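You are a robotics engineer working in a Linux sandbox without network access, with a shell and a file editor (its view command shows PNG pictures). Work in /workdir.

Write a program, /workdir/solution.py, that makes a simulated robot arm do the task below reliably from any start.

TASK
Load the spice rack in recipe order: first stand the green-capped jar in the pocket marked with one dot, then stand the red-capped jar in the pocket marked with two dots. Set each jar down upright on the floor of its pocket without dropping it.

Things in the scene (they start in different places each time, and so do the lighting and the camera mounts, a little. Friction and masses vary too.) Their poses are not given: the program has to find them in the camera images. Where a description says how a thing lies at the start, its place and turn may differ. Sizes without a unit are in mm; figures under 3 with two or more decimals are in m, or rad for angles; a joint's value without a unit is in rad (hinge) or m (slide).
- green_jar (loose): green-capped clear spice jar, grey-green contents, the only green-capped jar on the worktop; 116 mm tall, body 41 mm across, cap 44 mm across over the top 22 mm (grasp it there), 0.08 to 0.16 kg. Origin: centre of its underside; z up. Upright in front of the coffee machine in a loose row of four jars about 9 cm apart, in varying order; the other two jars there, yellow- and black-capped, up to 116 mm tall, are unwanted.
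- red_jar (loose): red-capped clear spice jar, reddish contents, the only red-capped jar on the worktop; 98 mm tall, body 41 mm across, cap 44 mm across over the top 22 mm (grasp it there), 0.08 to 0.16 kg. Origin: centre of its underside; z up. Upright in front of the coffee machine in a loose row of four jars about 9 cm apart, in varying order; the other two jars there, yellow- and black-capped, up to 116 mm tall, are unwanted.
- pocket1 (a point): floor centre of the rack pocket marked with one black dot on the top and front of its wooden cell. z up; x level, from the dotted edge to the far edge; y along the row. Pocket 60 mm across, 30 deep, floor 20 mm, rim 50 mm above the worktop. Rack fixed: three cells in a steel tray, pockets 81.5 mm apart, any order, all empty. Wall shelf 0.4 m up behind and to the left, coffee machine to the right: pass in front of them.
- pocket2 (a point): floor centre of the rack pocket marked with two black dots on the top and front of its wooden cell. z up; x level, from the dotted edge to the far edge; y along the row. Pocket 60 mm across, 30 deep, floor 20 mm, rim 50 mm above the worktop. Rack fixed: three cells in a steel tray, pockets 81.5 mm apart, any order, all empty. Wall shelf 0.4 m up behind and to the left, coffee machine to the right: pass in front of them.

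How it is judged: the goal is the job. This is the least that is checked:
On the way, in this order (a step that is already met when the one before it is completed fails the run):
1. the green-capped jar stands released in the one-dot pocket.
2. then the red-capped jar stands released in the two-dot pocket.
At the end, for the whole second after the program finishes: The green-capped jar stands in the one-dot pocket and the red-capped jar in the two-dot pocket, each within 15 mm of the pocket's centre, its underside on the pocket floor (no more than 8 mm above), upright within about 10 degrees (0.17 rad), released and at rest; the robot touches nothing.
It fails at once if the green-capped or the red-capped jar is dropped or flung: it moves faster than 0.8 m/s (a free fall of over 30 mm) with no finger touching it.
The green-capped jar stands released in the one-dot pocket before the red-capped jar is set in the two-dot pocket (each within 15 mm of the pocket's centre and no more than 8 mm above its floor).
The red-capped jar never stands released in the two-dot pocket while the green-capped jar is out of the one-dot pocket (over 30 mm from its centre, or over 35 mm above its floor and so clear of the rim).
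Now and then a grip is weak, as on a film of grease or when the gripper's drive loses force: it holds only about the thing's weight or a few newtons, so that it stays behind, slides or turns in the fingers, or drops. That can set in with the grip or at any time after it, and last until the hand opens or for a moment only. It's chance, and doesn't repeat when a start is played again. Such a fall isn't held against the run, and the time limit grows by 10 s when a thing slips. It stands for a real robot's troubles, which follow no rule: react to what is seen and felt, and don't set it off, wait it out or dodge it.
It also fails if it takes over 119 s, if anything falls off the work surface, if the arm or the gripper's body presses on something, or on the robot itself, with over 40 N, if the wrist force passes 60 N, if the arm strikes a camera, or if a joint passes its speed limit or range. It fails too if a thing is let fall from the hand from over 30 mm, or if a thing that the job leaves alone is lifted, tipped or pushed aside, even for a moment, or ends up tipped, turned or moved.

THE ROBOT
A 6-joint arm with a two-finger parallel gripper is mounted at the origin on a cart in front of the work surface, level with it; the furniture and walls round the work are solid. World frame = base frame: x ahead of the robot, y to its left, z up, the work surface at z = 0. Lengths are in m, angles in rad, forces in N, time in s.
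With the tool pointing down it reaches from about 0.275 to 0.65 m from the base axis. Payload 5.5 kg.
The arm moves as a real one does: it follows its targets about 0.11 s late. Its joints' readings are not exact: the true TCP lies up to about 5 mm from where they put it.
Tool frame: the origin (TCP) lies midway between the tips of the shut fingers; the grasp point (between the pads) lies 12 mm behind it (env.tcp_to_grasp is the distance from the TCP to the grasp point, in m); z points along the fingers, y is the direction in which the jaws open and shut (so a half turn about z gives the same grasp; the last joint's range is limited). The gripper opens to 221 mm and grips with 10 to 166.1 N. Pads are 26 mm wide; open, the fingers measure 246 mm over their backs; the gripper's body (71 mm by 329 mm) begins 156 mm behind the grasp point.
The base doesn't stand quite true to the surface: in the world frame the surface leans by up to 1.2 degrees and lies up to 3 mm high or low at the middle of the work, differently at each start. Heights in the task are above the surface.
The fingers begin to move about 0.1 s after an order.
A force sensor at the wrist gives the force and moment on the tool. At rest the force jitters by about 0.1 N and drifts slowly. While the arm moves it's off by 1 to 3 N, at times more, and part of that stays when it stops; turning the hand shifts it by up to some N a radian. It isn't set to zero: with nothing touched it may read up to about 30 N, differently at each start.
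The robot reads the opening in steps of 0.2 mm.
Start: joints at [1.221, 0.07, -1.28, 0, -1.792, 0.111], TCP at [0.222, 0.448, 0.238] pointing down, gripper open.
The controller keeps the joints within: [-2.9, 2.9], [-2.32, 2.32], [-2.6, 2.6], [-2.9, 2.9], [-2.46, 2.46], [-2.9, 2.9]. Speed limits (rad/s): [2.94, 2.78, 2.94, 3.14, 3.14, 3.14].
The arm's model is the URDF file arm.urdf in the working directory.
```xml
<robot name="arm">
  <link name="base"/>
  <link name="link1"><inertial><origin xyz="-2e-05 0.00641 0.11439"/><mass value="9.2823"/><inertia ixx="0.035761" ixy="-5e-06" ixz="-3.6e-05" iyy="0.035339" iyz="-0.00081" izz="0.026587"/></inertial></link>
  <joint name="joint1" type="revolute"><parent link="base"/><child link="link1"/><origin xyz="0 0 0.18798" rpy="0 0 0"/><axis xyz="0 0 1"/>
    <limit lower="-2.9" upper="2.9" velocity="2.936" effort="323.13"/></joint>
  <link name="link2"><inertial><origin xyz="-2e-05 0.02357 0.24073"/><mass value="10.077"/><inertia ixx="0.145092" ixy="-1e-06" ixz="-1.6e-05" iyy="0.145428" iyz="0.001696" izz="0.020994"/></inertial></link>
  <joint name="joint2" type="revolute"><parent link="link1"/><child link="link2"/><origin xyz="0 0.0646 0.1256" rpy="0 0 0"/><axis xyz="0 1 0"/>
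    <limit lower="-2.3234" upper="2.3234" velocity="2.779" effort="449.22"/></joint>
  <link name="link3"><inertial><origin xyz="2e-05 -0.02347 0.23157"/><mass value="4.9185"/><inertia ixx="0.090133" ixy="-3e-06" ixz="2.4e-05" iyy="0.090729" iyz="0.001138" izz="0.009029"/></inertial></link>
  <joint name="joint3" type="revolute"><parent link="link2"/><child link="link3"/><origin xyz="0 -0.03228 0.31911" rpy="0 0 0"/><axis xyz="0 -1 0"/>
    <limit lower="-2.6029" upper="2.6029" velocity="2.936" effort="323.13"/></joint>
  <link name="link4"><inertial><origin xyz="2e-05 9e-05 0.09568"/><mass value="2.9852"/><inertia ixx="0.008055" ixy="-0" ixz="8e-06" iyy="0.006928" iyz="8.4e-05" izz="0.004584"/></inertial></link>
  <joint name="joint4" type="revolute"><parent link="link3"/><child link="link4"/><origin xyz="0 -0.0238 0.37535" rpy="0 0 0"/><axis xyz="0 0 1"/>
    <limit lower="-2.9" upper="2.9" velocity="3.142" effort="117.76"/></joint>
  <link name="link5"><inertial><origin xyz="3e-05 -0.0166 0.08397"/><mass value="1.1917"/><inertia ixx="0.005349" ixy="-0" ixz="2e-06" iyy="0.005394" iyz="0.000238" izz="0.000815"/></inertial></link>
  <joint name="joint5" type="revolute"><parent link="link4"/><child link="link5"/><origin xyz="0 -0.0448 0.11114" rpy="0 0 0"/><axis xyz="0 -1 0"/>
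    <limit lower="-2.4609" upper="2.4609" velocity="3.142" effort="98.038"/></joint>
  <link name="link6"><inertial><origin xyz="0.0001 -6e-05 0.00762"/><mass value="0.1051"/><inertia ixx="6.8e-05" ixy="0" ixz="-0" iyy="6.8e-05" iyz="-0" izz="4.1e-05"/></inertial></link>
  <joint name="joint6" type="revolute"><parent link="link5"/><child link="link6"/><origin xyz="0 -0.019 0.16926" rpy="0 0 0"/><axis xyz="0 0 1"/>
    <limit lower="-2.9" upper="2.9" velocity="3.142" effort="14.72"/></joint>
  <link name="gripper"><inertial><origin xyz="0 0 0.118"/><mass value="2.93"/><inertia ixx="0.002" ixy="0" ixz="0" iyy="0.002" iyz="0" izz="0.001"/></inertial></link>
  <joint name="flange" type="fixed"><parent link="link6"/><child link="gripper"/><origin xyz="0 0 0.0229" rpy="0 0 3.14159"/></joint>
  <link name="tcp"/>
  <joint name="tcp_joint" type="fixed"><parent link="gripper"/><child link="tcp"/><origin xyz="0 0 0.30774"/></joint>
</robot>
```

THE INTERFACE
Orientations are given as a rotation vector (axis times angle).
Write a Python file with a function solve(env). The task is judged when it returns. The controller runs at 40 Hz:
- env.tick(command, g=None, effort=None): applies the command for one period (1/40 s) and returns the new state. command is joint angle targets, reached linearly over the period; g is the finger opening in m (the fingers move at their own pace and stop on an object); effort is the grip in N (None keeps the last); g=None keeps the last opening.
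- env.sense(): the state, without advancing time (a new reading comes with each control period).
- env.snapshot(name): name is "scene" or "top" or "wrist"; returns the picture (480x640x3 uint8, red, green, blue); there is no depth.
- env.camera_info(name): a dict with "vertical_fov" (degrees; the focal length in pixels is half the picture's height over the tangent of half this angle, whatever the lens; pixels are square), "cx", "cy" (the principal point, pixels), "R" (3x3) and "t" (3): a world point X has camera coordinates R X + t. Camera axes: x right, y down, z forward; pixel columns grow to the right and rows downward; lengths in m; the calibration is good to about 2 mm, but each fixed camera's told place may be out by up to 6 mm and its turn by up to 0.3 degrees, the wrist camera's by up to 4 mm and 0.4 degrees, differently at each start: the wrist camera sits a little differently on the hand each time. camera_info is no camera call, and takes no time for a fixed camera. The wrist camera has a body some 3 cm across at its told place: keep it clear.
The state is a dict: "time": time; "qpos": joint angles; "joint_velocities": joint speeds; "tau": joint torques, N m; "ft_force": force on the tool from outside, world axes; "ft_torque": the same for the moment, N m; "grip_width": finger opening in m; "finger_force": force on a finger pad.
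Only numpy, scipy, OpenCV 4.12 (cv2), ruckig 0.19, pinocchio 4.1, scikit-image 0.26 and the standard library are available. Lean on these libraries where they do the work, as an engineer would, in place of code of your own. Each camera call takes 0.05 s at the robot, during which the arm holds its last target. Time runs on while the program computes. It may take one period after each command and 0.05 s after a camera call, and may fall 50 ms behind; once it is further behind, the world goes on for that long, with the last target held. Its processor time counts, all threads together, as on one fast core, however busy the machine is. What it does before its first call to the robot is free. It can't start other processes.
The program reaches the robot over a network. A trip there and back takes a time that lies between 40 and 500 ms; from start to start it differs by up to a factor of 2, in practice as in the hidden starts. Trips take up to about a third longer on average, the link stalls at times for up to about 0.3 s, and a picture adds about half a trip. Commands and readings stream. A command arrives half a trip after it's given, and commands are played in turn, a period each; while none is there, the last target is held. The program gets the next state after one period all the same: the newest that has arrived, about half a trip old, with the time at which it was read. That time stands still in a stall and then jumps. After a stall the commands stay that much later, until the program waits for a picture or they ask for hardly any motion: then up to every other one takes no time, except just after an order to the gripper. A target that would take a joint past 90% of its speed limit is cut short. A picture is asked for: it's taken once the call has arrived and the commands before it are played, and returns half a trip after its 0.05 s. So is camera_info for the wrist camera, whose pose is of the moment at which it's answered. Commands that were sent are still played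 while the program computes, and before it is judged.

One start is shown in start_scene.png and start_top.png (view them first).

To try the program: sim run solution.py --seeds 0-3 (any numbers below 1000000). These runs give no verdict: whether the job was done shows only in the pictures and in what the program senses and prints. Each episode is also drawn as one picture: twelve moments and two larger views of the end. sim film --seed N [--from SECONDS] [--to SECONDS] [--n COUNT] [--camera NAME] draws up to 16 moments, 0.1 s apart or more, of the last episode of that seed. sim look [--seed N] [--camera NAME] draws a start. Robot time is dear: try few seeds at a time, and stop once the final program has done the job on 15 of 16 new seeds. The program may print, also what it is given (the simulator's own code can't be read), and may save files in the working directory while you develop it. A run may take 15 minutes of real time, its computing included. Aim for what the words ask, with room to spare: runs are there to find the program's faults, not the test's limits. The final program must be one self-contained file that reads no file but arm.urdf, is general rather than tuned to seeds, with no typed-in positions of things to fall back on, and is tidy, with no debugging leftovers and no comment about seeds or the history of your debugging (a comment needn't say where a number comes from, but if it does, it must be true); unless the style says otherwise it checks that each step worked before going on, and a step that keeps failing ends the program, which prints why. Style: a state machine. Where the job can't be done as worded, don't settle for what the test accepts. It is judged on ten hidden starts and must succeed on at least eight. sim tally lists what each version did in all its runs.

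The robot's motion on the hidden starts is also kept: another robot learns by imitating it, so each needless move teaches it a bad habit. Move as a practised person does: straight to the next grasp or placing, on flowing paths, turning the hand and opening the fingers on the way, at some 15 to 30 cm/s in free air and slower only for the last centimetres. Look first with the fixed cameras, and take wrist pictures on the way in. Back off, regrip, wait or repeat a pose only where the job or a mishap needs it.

View /workdir/start_scene.png

View /workdir/start_top.png

```bash
cd /workdir; ls -la; sim --help; nproc; python -V
```

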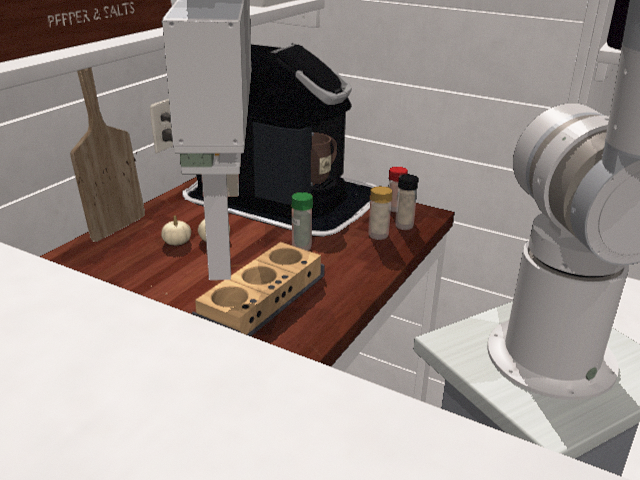

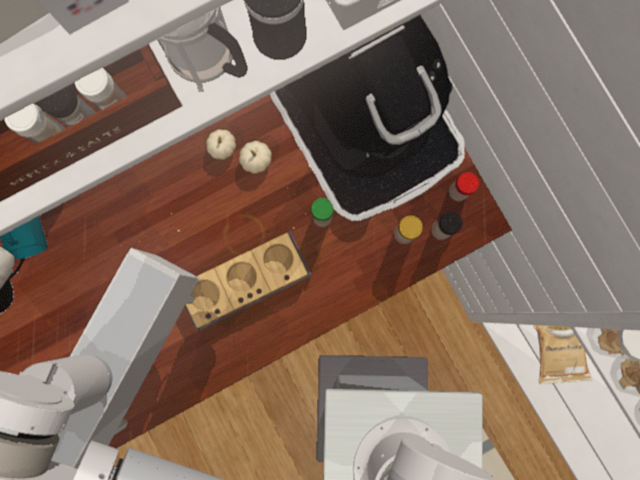

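```text
total 956
drwxr-xr-x  3 agent agent   4096 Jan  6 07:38 .
drwxr-xr-x 23 root  root    4096 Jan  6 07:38 ..
-rw-r--r--  1 agent agent   3062 Jan  1  1970 arm.urdf
drwxr-xr-x  2 agent agent   4096 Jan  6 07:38 pics
-rw-r--r--  1 agent agent 485769 Jan  1  1970 start_scene.png
-rw-r--r--  1 agent agent 474126 Jan  1  1970 start_top.png
usage: sim [-h] {run,look,film,tally} ...

positional arguments:
  {run,look,film,tally}

options:
  -h, --help            show this help message and exit
4
Python 3.13.15
```

```bash
cd /workdir; for c in run look film tally; do sim $c --help; done; ls pics; for s in 1 2 3 4 5 6; do sim look --seed $s --camera top; done; sim look --seed 1 --camera wrist; ls -la pics
```

```text
usage: sim run [-h] [--seeds SEEDS] [--film] program

positional arguments:
  program

options:
  -h, --help     show this help message and exit
  --seeds SEEDS
  --film
usage: sim look [-h] [--seed SEED] [--camera CAMERA]

options:
  -h, --help       show this help message and exit
  --seed SEED
  --camera CAMERA
usage: sim film [-h] [--seed SEED] [--from START] [--to STOP] [--n N]
                [--camera CAMERA]

options:
  -h, --help       show this help message and exit
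  --seed SEED
  --from START
  --to STOP
  --n N
  --camera CAMERA
usage: sim tally [-h] [program]

positional arguments:
  program

options:
  -h, --help  show this help message and exit
picture: /workdir/pics/look_1.png
picture: /workdir/pics/look_2.png
picture: /workdir/pics/look_3.png
picture: /workdir/pics/look_4.png
picture: /workdir/pics/look_5.png
picture: /workdir/pics/look_6.png
picture: /workdir/pics/look_7.png
total 3304
drwxr-xr-x 2 agent agent   4096 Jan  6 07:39 .
drwxr-xr-x 3 agent agent   4096 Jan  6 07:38 ..
-rw-r--r-- 1 agent agent 498206 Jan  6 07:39 look_1.png
-rw-r--r-- 1 agent agent 500083 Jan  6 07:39 look_2.png
-rw-r--r-- 1 agent agent 496743 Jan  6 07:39 look_3.png
-rw-r--r-- 1 agent agent 502720 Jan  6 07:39 look_4.png
-rw-r--r-- 1 agent agent 508878 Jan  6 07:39 look_5.png
-rw-r--r-- 1 agent agent 485795 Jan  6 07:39 look_6.png
-rw-r--r-- 1 agent agent 367684 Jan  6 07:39 look_7.png
```

```bash
cd /workdir; python -c "
import cv2,numpy as np
im=[cv2.imread(f'pics/look_{i}.png') for i in range(1,7)]
print(im[0].shape)
cv2.imwrite('m.png',np.vstack([np.hstack(im[:3]),np.hstack(im[3:])]))"
cat > probe.py <<'E'
import numpy as np, pickle, time, cv2, os
def solve(env):
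    s=env.sense(); print(s, env.tcp_to_grasp, [a for a in dir(env) if not a.startswith('_')])
    d={}
    for n in ['top','scene','wrist']:
        d[n]=env.snapshot(n); d[n+'_i']=env.camera_info(n); print(n,d[n+'_i'],env.sense()['time'])
    d['s']=s
    os.makedirs('data',exist_ok=True)
    pickle.dump(d,open('data/p_%d.pkl'%(time.time_ns()),'wb'))
E
sim run probe.py --seeds 0-1; ls data
```

View /workdir/m.png

View /workdir/pics/look_7.png

```text
(480, 640, 3)
seed 0: ran (2.68 s)
  peaks (forces smoothed over 0.04 s; joint_speed as a share of its limit): {'wrist_N': 0.07, 'joint_speed': 0.0}
  printed:
    {'time': 0.0, 'qpos': array([ 1.22079994e+00,  7.02193450e-02, -1.28105327e+00,  1.00920653e-04,
           -1.79149911e+00,  1.10794985e-01]), 'joint_velocities': array([ 0.00142587, -0.0007512 , -0.00285099, -0.00123374, -0.00223059,
           -0.00014495]), 'tau': array([-1.24522313e-01, -4.91999119e+01,  4.42308745e+01, -2.64452622e+00,
           -2.67408328e-02,  8.34223410e-03]), 'ft_force': array([  3.80824148,   7.32972256, -12.27794081]), 'ft_torque': array([ 0.16770449, -0.21631338, -0.07623691]), 'finger_force': 0.0, 'grip_width': 0.221135} 0.0115 ['IKError', 'camera_info', 'sense', 'snapshot', 'tcp_to_grasp', 'tick']
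    top {'vertical_fov': 39.870522532510286, 'cx': 323.59617350478146, 'cy': 243.7344626798416, 'R': array([[ 0.00266322, -0.99995323, -0.00929803],
           [-0.99500524, -0.00172198, -0.09980787],
           [ 0.09978719,  0.0095174 , -0.99496328]]), 't': array([0.1779971 , 0.45118042, 1.31740609])} 0.2667
    scene {'vertical_fov': 40.616218595010004, 'cx': 323.3276734236063, 'cy': 236.10145399075867, 'R': array([[-0.55424546, -0.83165118, -0.0341802 ],
           [-0.38103397,  0.29001708, -0.87789704],
           [ 0.74001695, -0.47354663, -0.477628  ]]), 't': array([0.35264819, 0.15406906, 1.049822  ])} 0.6417
    wrist {'vertical_fov': 61.871386837191686, 'cx': 321.8784586302986, 'cy': 239.28106624038392, 'R': array([[ 8.96071210e-01, -4.43910170e-01,  3.83293961e-04],
           [-4.33238418e-01, -8.74340509e-01,  2.18707905e-01],
           [-9.67515337e-02, -1.96143915e-01, -9.75790298e-01]]), 't': array([-0.00648213,  0.45974613,  0.62015625])} 1.2583
seed 1: ran (3.06 s)
  peaks (forces smoothed over 0.04 s; joint_speed as a share of its limit): {'wrist_N': 0.05, 'joint_speed': 0.0}
  printed:
    {'time': 0.0, 'qpos': array([ 1.22081151e+00,  7.02128873e-02, -1.28105517e+00,  1.02316816e-04,
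           -1.79150606e+00,  1.10801051e-01]), 'joint_velocities': array([-0.00052291,  0.00057773, -0.00257646, -0.00018577,  0.00330294,
            0.00222884]), 'tau': array([-7.94377197e-01, -4.81694393e+01,  4.42286856e+01, -3.43233035e+00,
            1.63204208e-01,  1.94177157e-02]), 'ft_force': array([ 1.09435784, -6.98030718, -3.16583527]), 'ft_torque': array([-0.06519623,  0.03631373, -0.09007183]), 'finger_force': 0.0, 'grip_width': 0.221135} 0.0115 ['IKError', 'camera_info', 'sense', 'snapshot', 'tcp_to_grasp', 'tick']
    top {'vertical_fov': 39.870522532510286, 'cx': 323.59617350478146, 'cy': 243.7344626798416, 'R': array([[-0.01916732, -0.99979457,  0.0065908 ],
           [-0.99806924,  0.01874388, -0.05921532],
           [ 0.05907962, -0.00771307, -0.99822348]]), 't': array([0.16967329, 0.41484003, 1.33074298])} 0.3167
    scene {'vertical_fov': 40.616218595010004, 'cx': 323.3276734236063, 'cy': 236.10145399075867, 'R': array([[-0.52539512, -0.850846  ,  0.00458767],
           [-0.41291057,  0.2502494 , -0.8757169 ],
           [ 0.74395217, -0.46199168, -0.48280312]]), 't': array([0.39324292, 0.17700276, 1.04270435])} 0.8167
    wrist {'vertical_fov': 61.871386837191686, 'cx': 321.8784586302986, 'cy': 239.28106624038392, 'R': array([[ 8.96075701e-01, -4.43901108e-01,  3.79645186e-04],
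           [-4.33229042e-01, -8.74345613e-01,  2.18706074e-01],
           [-9.67519274e-02, -1.96141672e-01, -9.75790710e-01]]), 't': array([-0.00647625,  0.45974231,  0.62016367])} 1.6167
2 run
p_1799221183866453482.pkl
p_1799221184481989532.pkl
```

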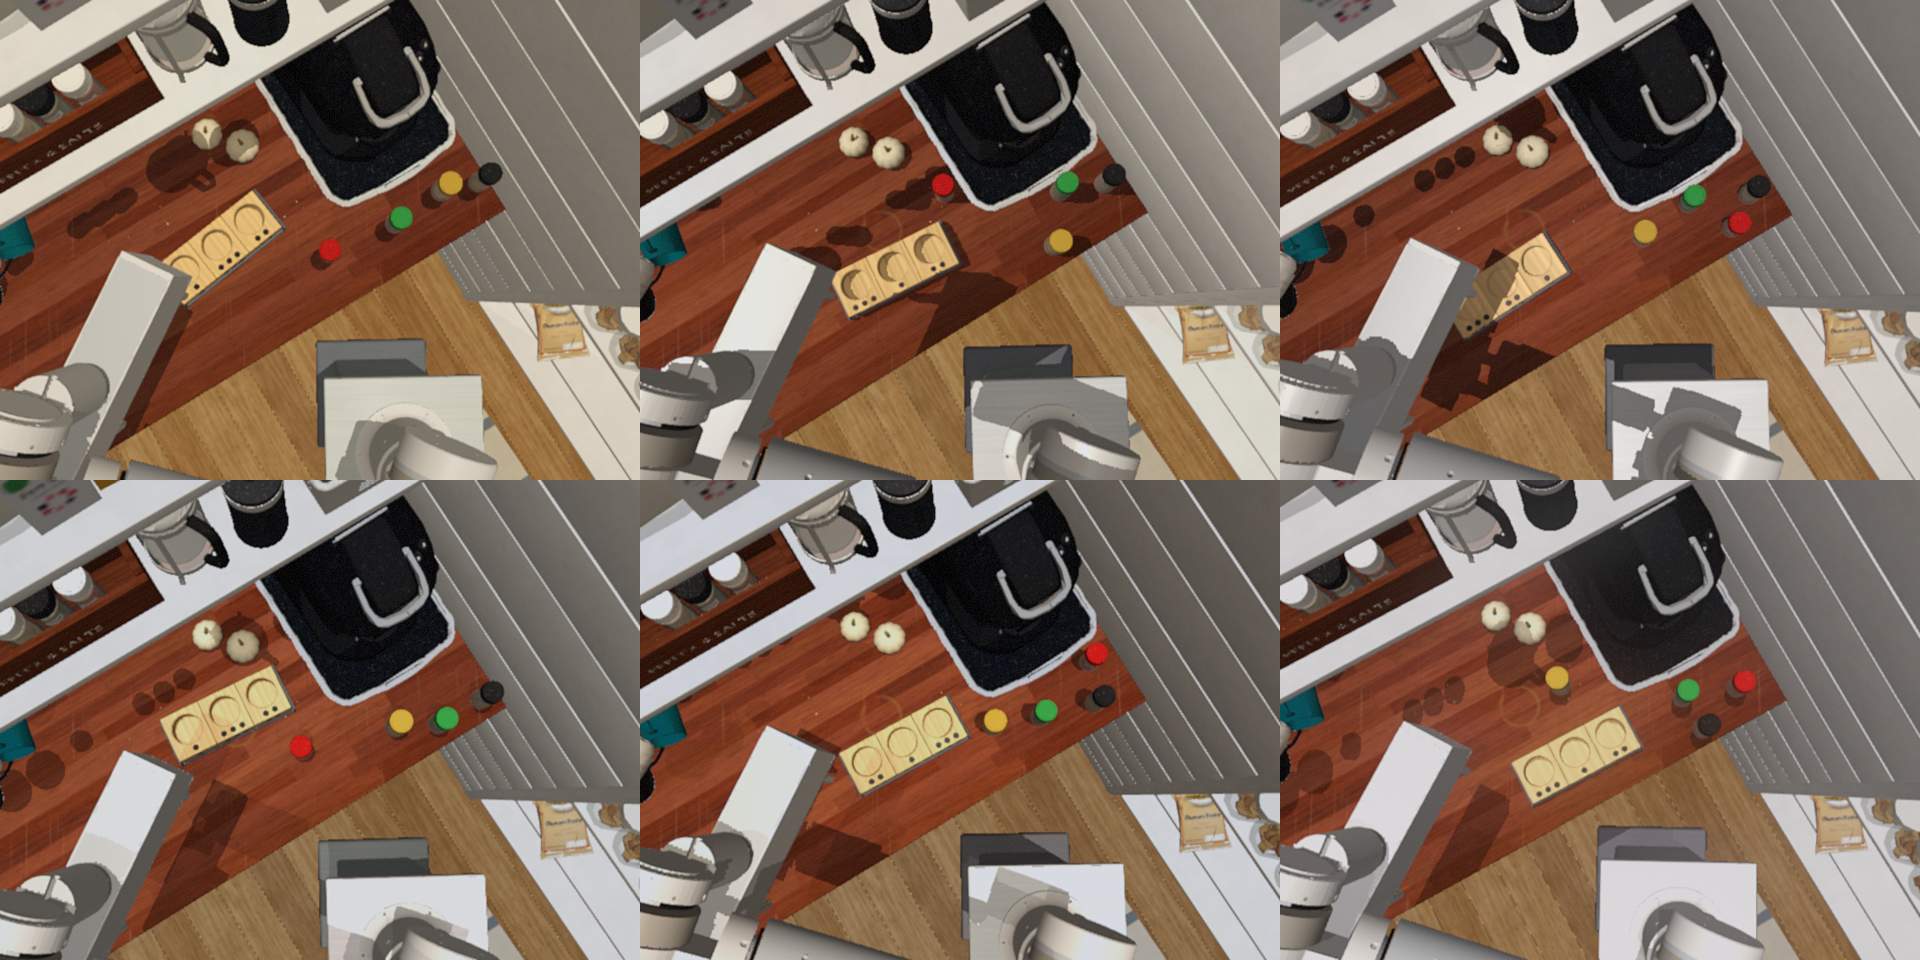

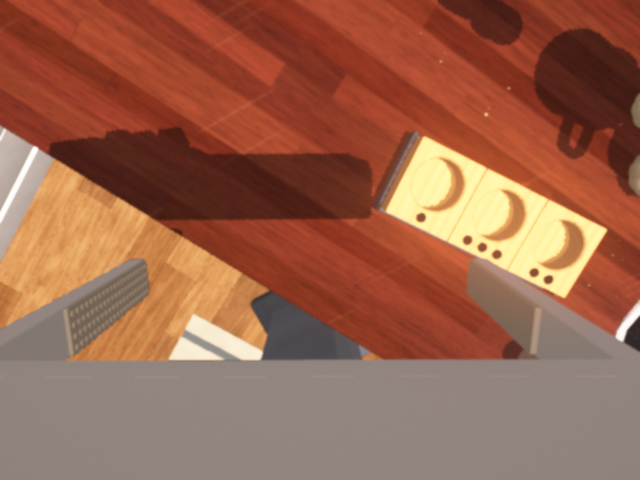

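```bash
cd /workdir; sim run probe.py --seeds 2-7 | grep seed; cat > u.py <<'E'
import numpy as np, pickle, glob, cv2, pinocchio as pin
np.set_printoptions(precision=4,suppress=True,linewidth=150)
D=[pickle.load(open(f,'rb')) for f in sorted(glob.glob('data/p_*.pkl'))]
def K(i):
    f=240/np.tan(np.radians(i['vertical_fov'])/2); return np.array([[f,0,i['cx']],[0,f,i['cy']],[0,0,1]])
def proj(i,X):
    p=(np.asarray(X)@i['R'].T+i['t'])@K(i).T; return p[...,:2]/p[...,2:]
def ray(i,uv):
    return -i['R'].T@i['t'], i['R'].T@np.linalg.inv(K(i))@np.r_[uv,1]
def hit(i,uv,z):
    o,d=ray(i,uv); return o+d*(z-o[2])/d[2]
def tri(*a):
    A=0;b=0
    for i,uv in a:
        o,d=ray(i,uv); d/=np.linalg.norm(d); P=np.eye(3)-np.outer(d,d); A=A+P;b=b+P@o
    return np.linalg.solve(A,b)
def rect(img,i,z,x0=0.0,x1=0.8,y0=-0.4,y1=0.6,s=0.0015):
    X,Y=np.meshgrid(np.arange(x1,x0,-s),np.arange(y1,y0,-s),indexing='ij')
    p=proj(i,np.stack([X,Y,0*X+z],-1)).astype('f4')
    return cv2.remap(img,p[...,0],p[...,1],cv2.INTER_LINEAR)
M=pin.buildModelFromUrdf('arm.urdf');Dd=M.createData()
def fk(q):
    pin.framesForwardKinematics(M,Dd,np.array(q)); return Dd.oMf[M.getFrameId('tcp')].homogeneous.copy()
E
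python -c "
from u import *
for d in D:
    T=fk(d['s']['qpos']); i=d['wrist_i']; C=np.eye(4);C[:3,:3]=i['R'].T;C[:3,3]=-i['R'].T@i['t']
    print((np.linalg.inv(T)@C)[:3].ravel(), ray(d['top_i'],[0,0])[0], ray(d['scene_i'],[0,0])[0])
print(T)
im=[]
for d in D[:6]:
    r=rect(d['top'],d['top_i'],0)
    for x in np.arange(0,0.8,0.1): cv2.line(r,(0,int((0.8-x)/0.0015)),(700,int((0.8-x)/0.0015)),(0,255,255),1)
    for y in np.arange(-.4,0.6,0.1): cv2.line(r,(int((0.6-y)/0.0015),0),(int((0.6-y)/0.0015),700),(0,255,255) if abs(y)>.01 else (255,0,255),1)
    im.append(r)
cv2.imwrite('m.png',np.vstack([np.hstack(im[:3]),np.hstack(im[3:])])[...,::-1])
im=[d['scene'] for d in D]+[D[0]['scene']]
cv2.imwrite('m2.png',np.vstack([np.hstack(im[k:k+3]) for k in (0,3,6)])[...,::-1])
im=[d['wrist'] for d in D]+[D[0]['scene']]
cv2.imwrite('m3.png',np.vstack([np.hstack(im[k:k+3]) for k in (0,3,6)])[...,::-1])
"
```

View /workdir/m.png

View /workdir/m2.png

View /workdir/m3.png

```text
seed 2: ran (2.69 s)
seed 3: ran (2.3 s)
seed 4: ran (2.58 s)
seed 5: ran (2.93 s)
seed 6: ran (3.03 s)
seed 7: ran (2.61 s)
[ 0.0008 -0.976  -0.2175  0.0843  1.      0.0007  0.0005  0.0058 -0.0003 -0.2175  0.976  -0.2668] [0.3387 0.1721 1.3518] [-0.496   0.772   0.6566]
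[ 0.0008 -0.976  -0.2176  0.0843  1.      0.0007  0.0005  0.0058 -0.0004 -0.2176  0.976  -0.2668] [0.317  0.1662 1.3575] [-0.5227  0.7457  0.6487]
[ 0.0008 -0.9762 -0.2169  0.0843  1.      0.0007  0.0004  0.0058 -0.0003 -0.2169  0.9762 -0.2671] [0.2906 0.1548 1.3689] [-0.5308  0.7606  0.634 ]
[ 0.0008 -0.976  -0.2175  0.0843  1.      0.0007  0.0005  0.0058 -0.0004 -0.2175  0.976  -0.2668] [0.2977 0.144  1.3778] [-0.5299  0.7436  0.6519]
[ 0.0008 -0.976  -0.2176  0.0843  1.      0.0007  0.0005  0.0058 -0.0003 -0.2176  0.976  -0.2668] [0.2934 0.1454 1.3758] [-0.5158  0.7695  0.6505]
[ 0.0008 -0.9762 -0.2169  0.0843  1.      0.0007  0.0005  0.0058 -0.0003 -0.2169  0.9762 -0.2671] [0.3343 0.1736 1.351 ] [-0.5037  0.7775  0.6754]
[ 0.0008 -0.976  -0.2175  0.0843  1.      0.0007  0.0005  0.0058 -0.0003 -0.2175  0.976  -0.2668] [0.3204 0.1455 1.3818] [-0.4956  0.7784  0.6825]
[ 0.0008 -0.9762 -0.2169  0.0843  1.      0.0007  0.0004  0.0058 -0.0003 -0.2169  0.9762 -0.2671] [0.305  0.1577 1.3472] [-0.5429  0.7492  0.638 ]
[[ 0.4446  0.8957 -0.0005  0.2222]
 [ 0.8957 -0.4446 -0.0011  0.4476]
 [-0.0012  0.     -1.      0.2379]
 [ 0.      0.      0.      1.    ]]
```

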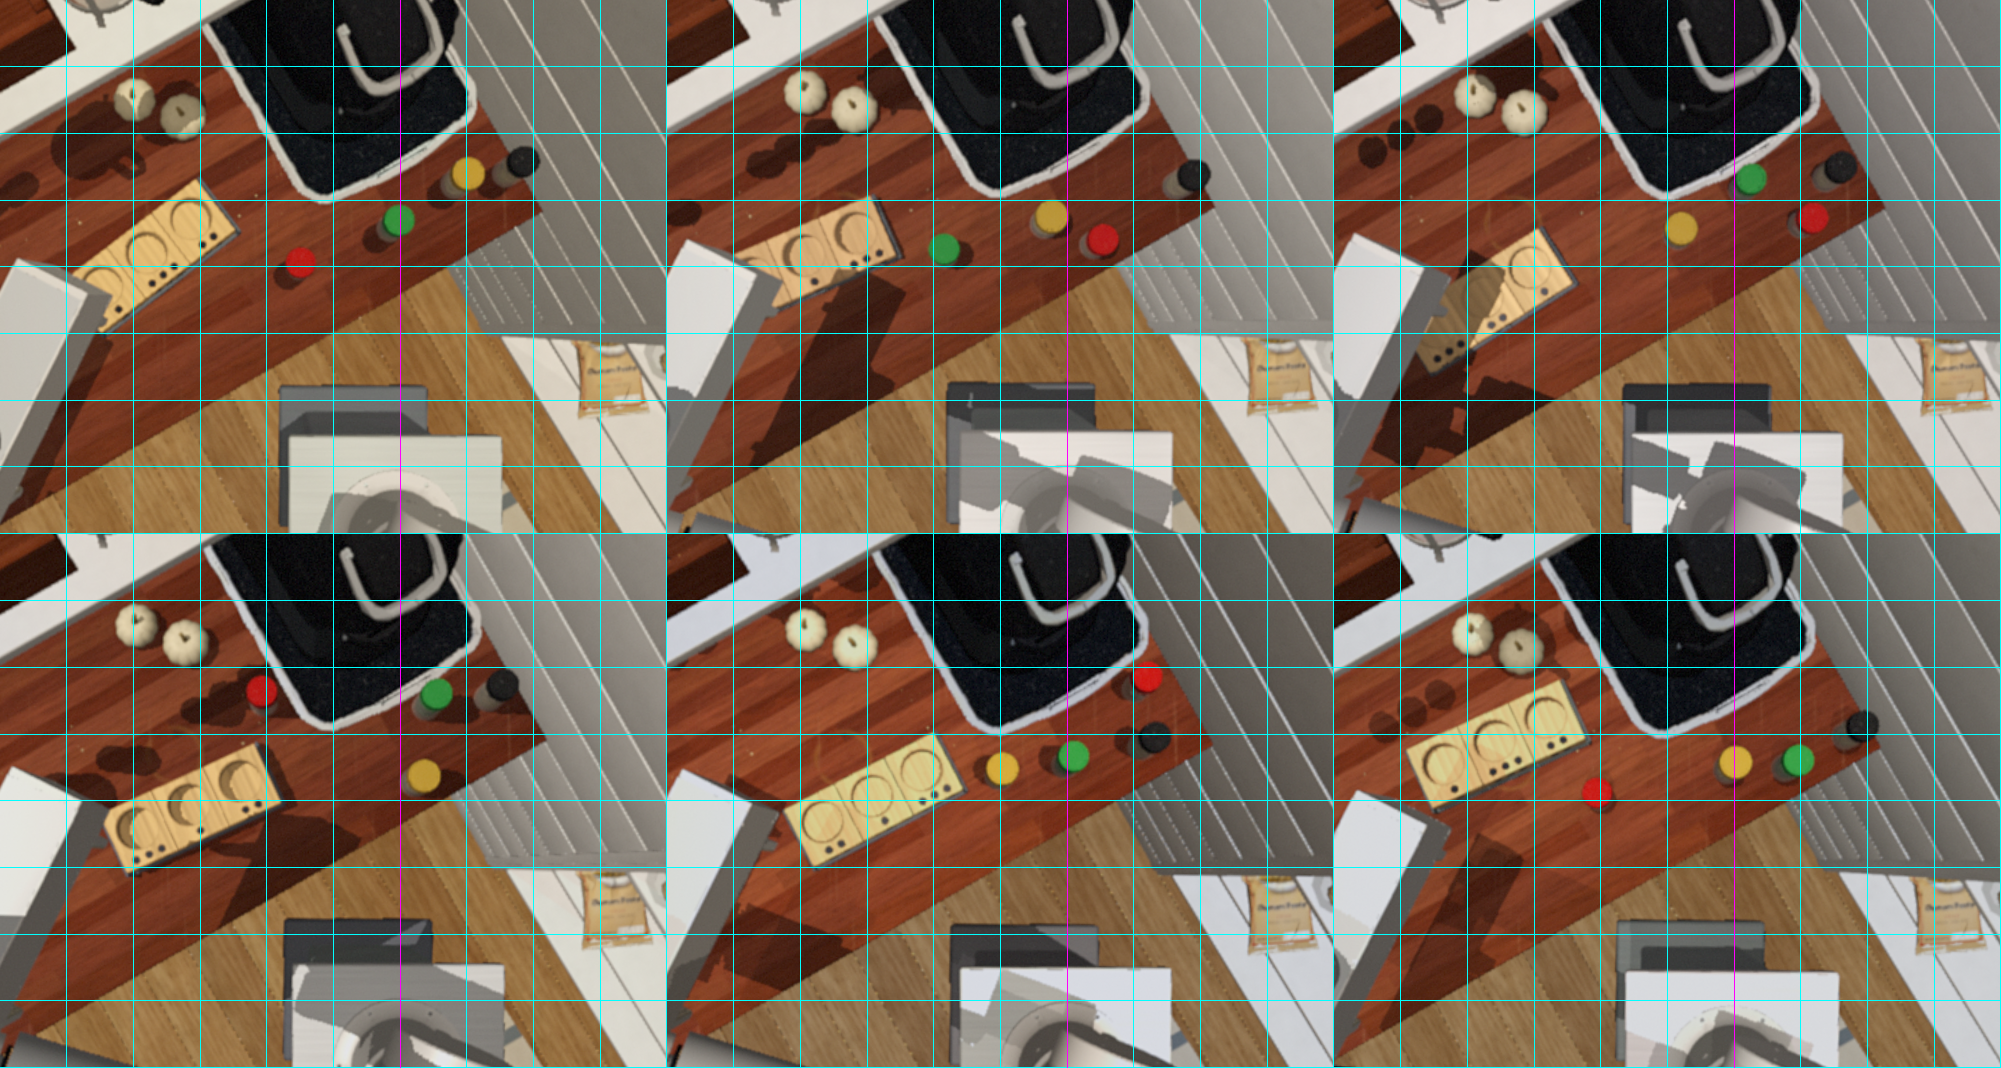

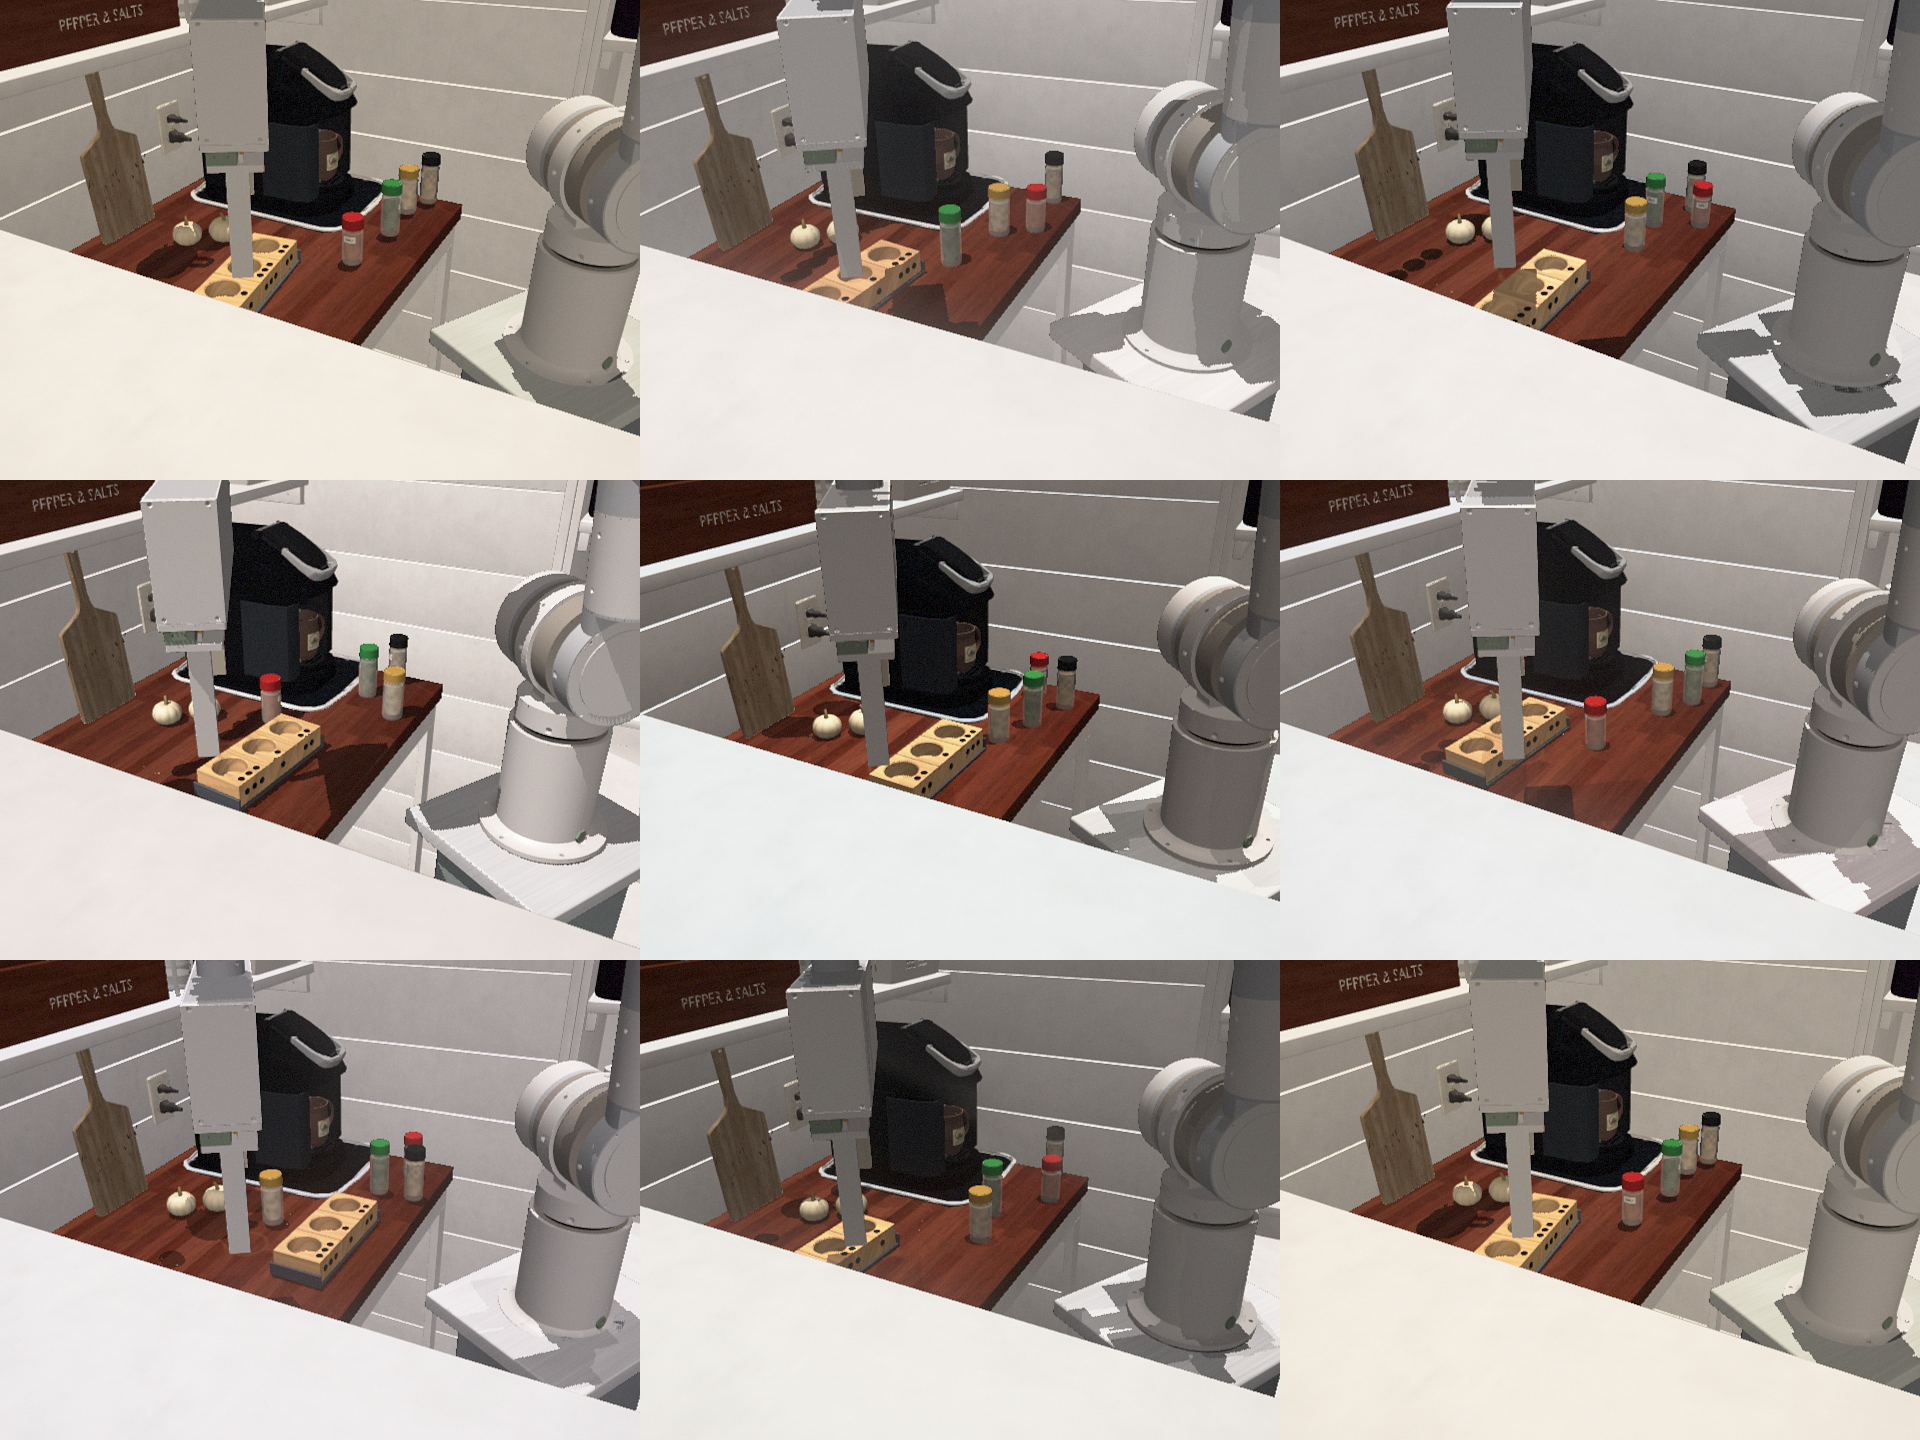

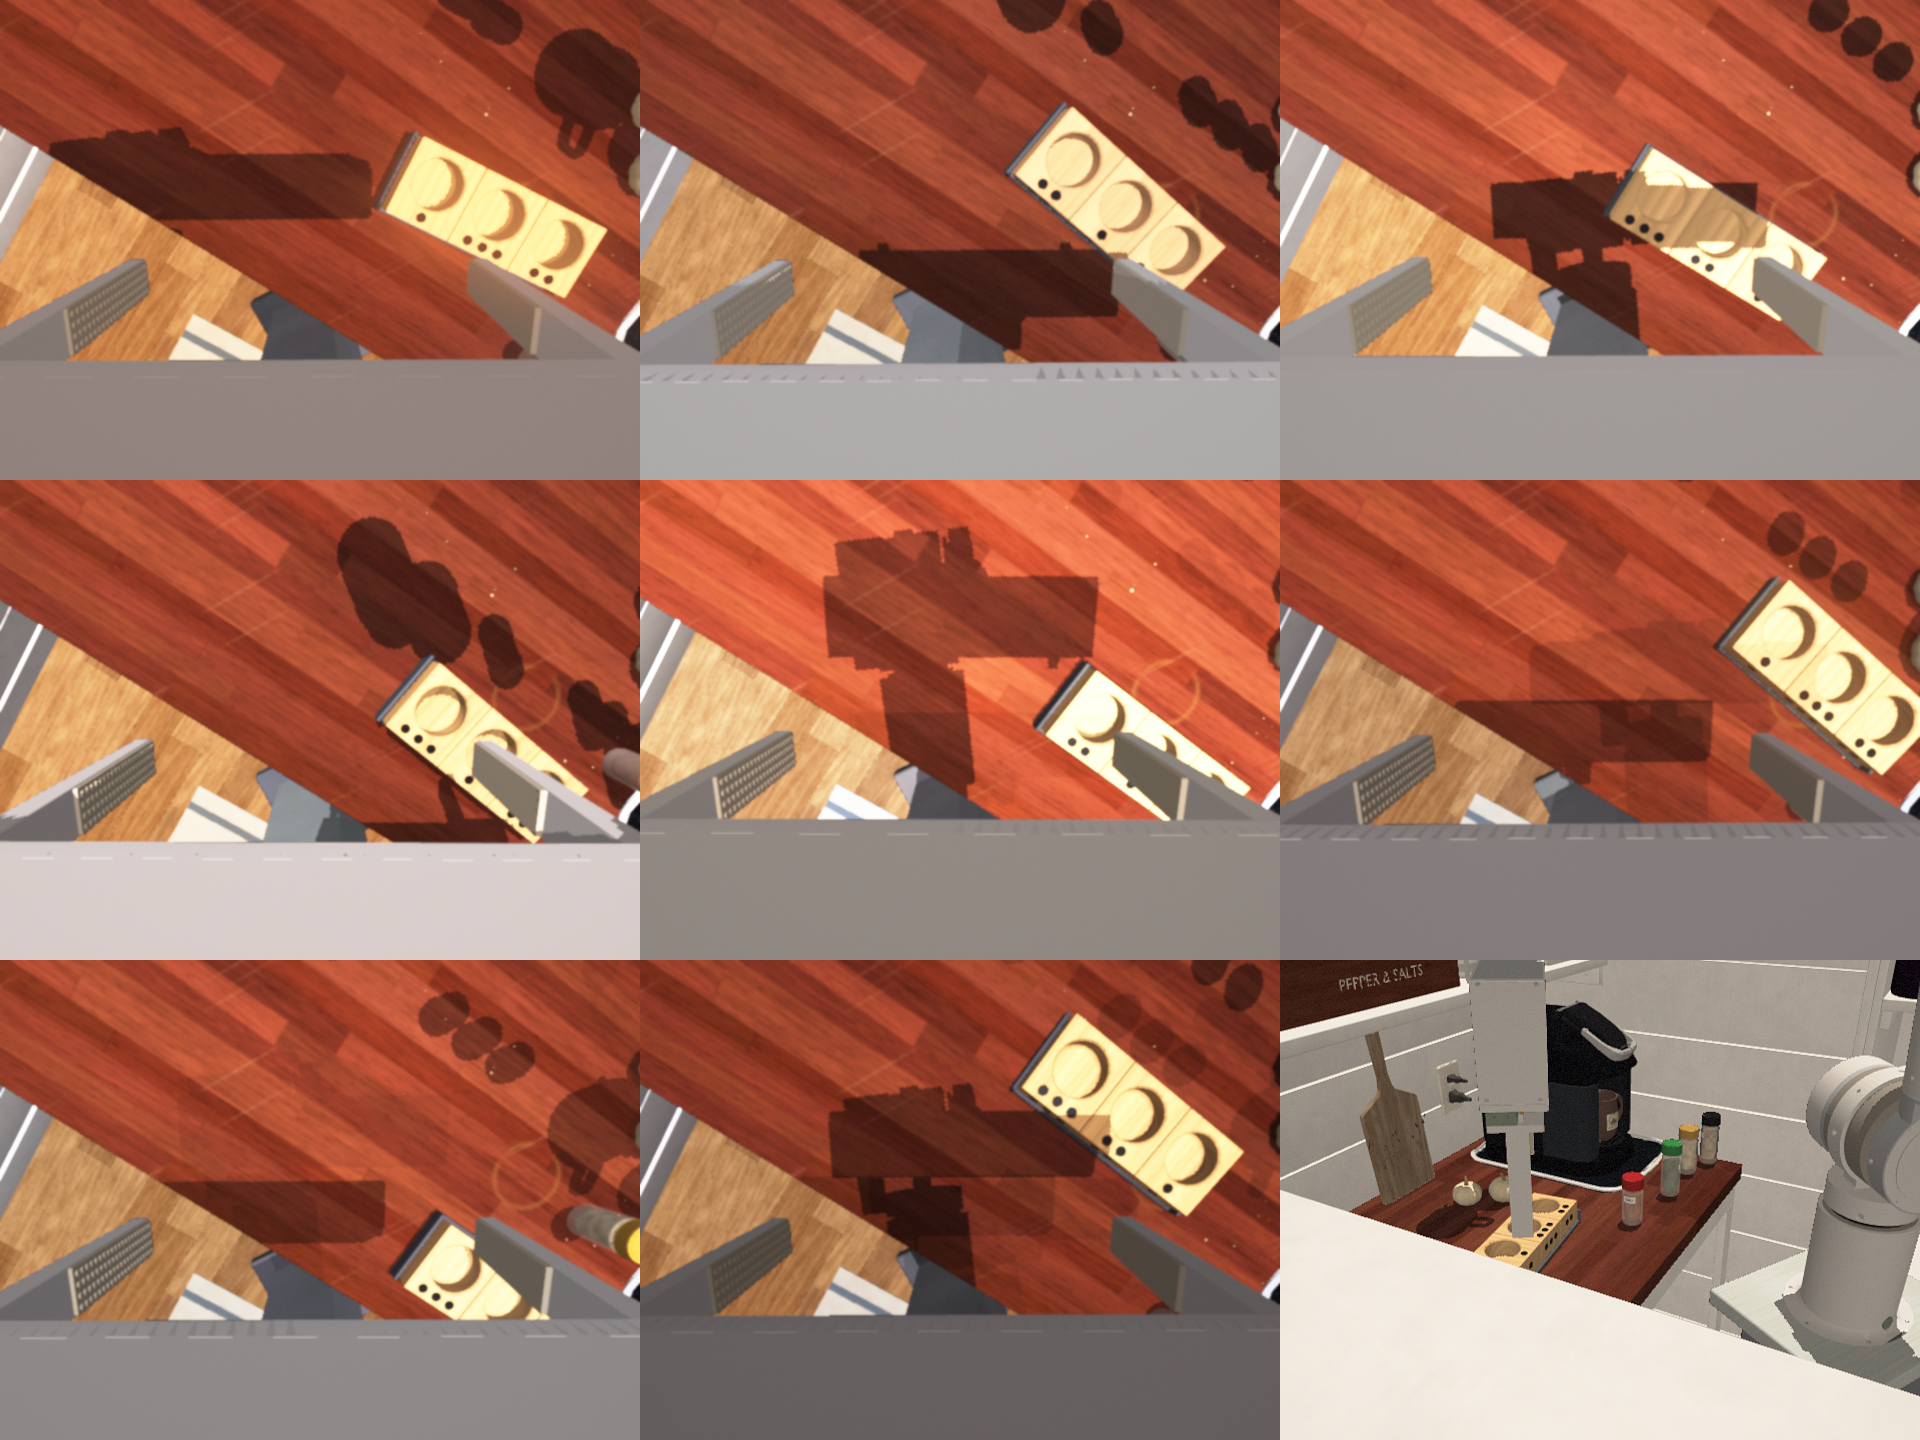

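```bash
cd /workdir; python -c "
from u import *
d=D[3]
def crop(im,x0,y0,x1,y1,s):
    r=cv2.resize(im[y0:y1,x0:x1],None,fx=s,fy=s,interpolation=cv2.INTER_CUBIC)
    r=(255*(r/255.)**0.55).astype('u1')
    for x in range((x0//20+1)*20,x1,20): cv2.line(r,(int((x-x0+.5)*s),0),(int((x-x0+.5)*s),8),(255,255,0)); cv2.putText(r,str(x),(int((x-x0)*s)-12,20),0,0.4,(255,255,0))
    for y in range((y0//20+1)*20,y1,20): cv2.line(r,(0,int((y-y0+.5)*s)),(8,int((y-y0+.5)*s)),(255,255,0)); cv2.putText(r,str(y),(10,int((y-y0)*s)+5),0,0.4,(255,255,0))
    return r
cv2.imwrite('m.png',np.hstack([crop(d['top'],220,0,520,280,3.2),crop(d['scene'],160,0,460,280,3.2)])[...,::-1])
"; for s in 8 9 10 11 12 13 14 15 16 17 18 19; do sim look --seed $s --camera top; done >/dev/null;  python -c "
import cv2,numpy as np
im=[cv2.imread(f'pics/look_{i}.png')[60:380,100:560] for i in range(8,20)]
cv2.imwrite('m2.png',np.vstack([np.hstack(im[k:k+4]) for k in (0,4,8)]))"; sim look --camera foo
```

View /workdir/m.png

View /workdir/m2.png

```text
refused: cameras: scene, top, wrist
```

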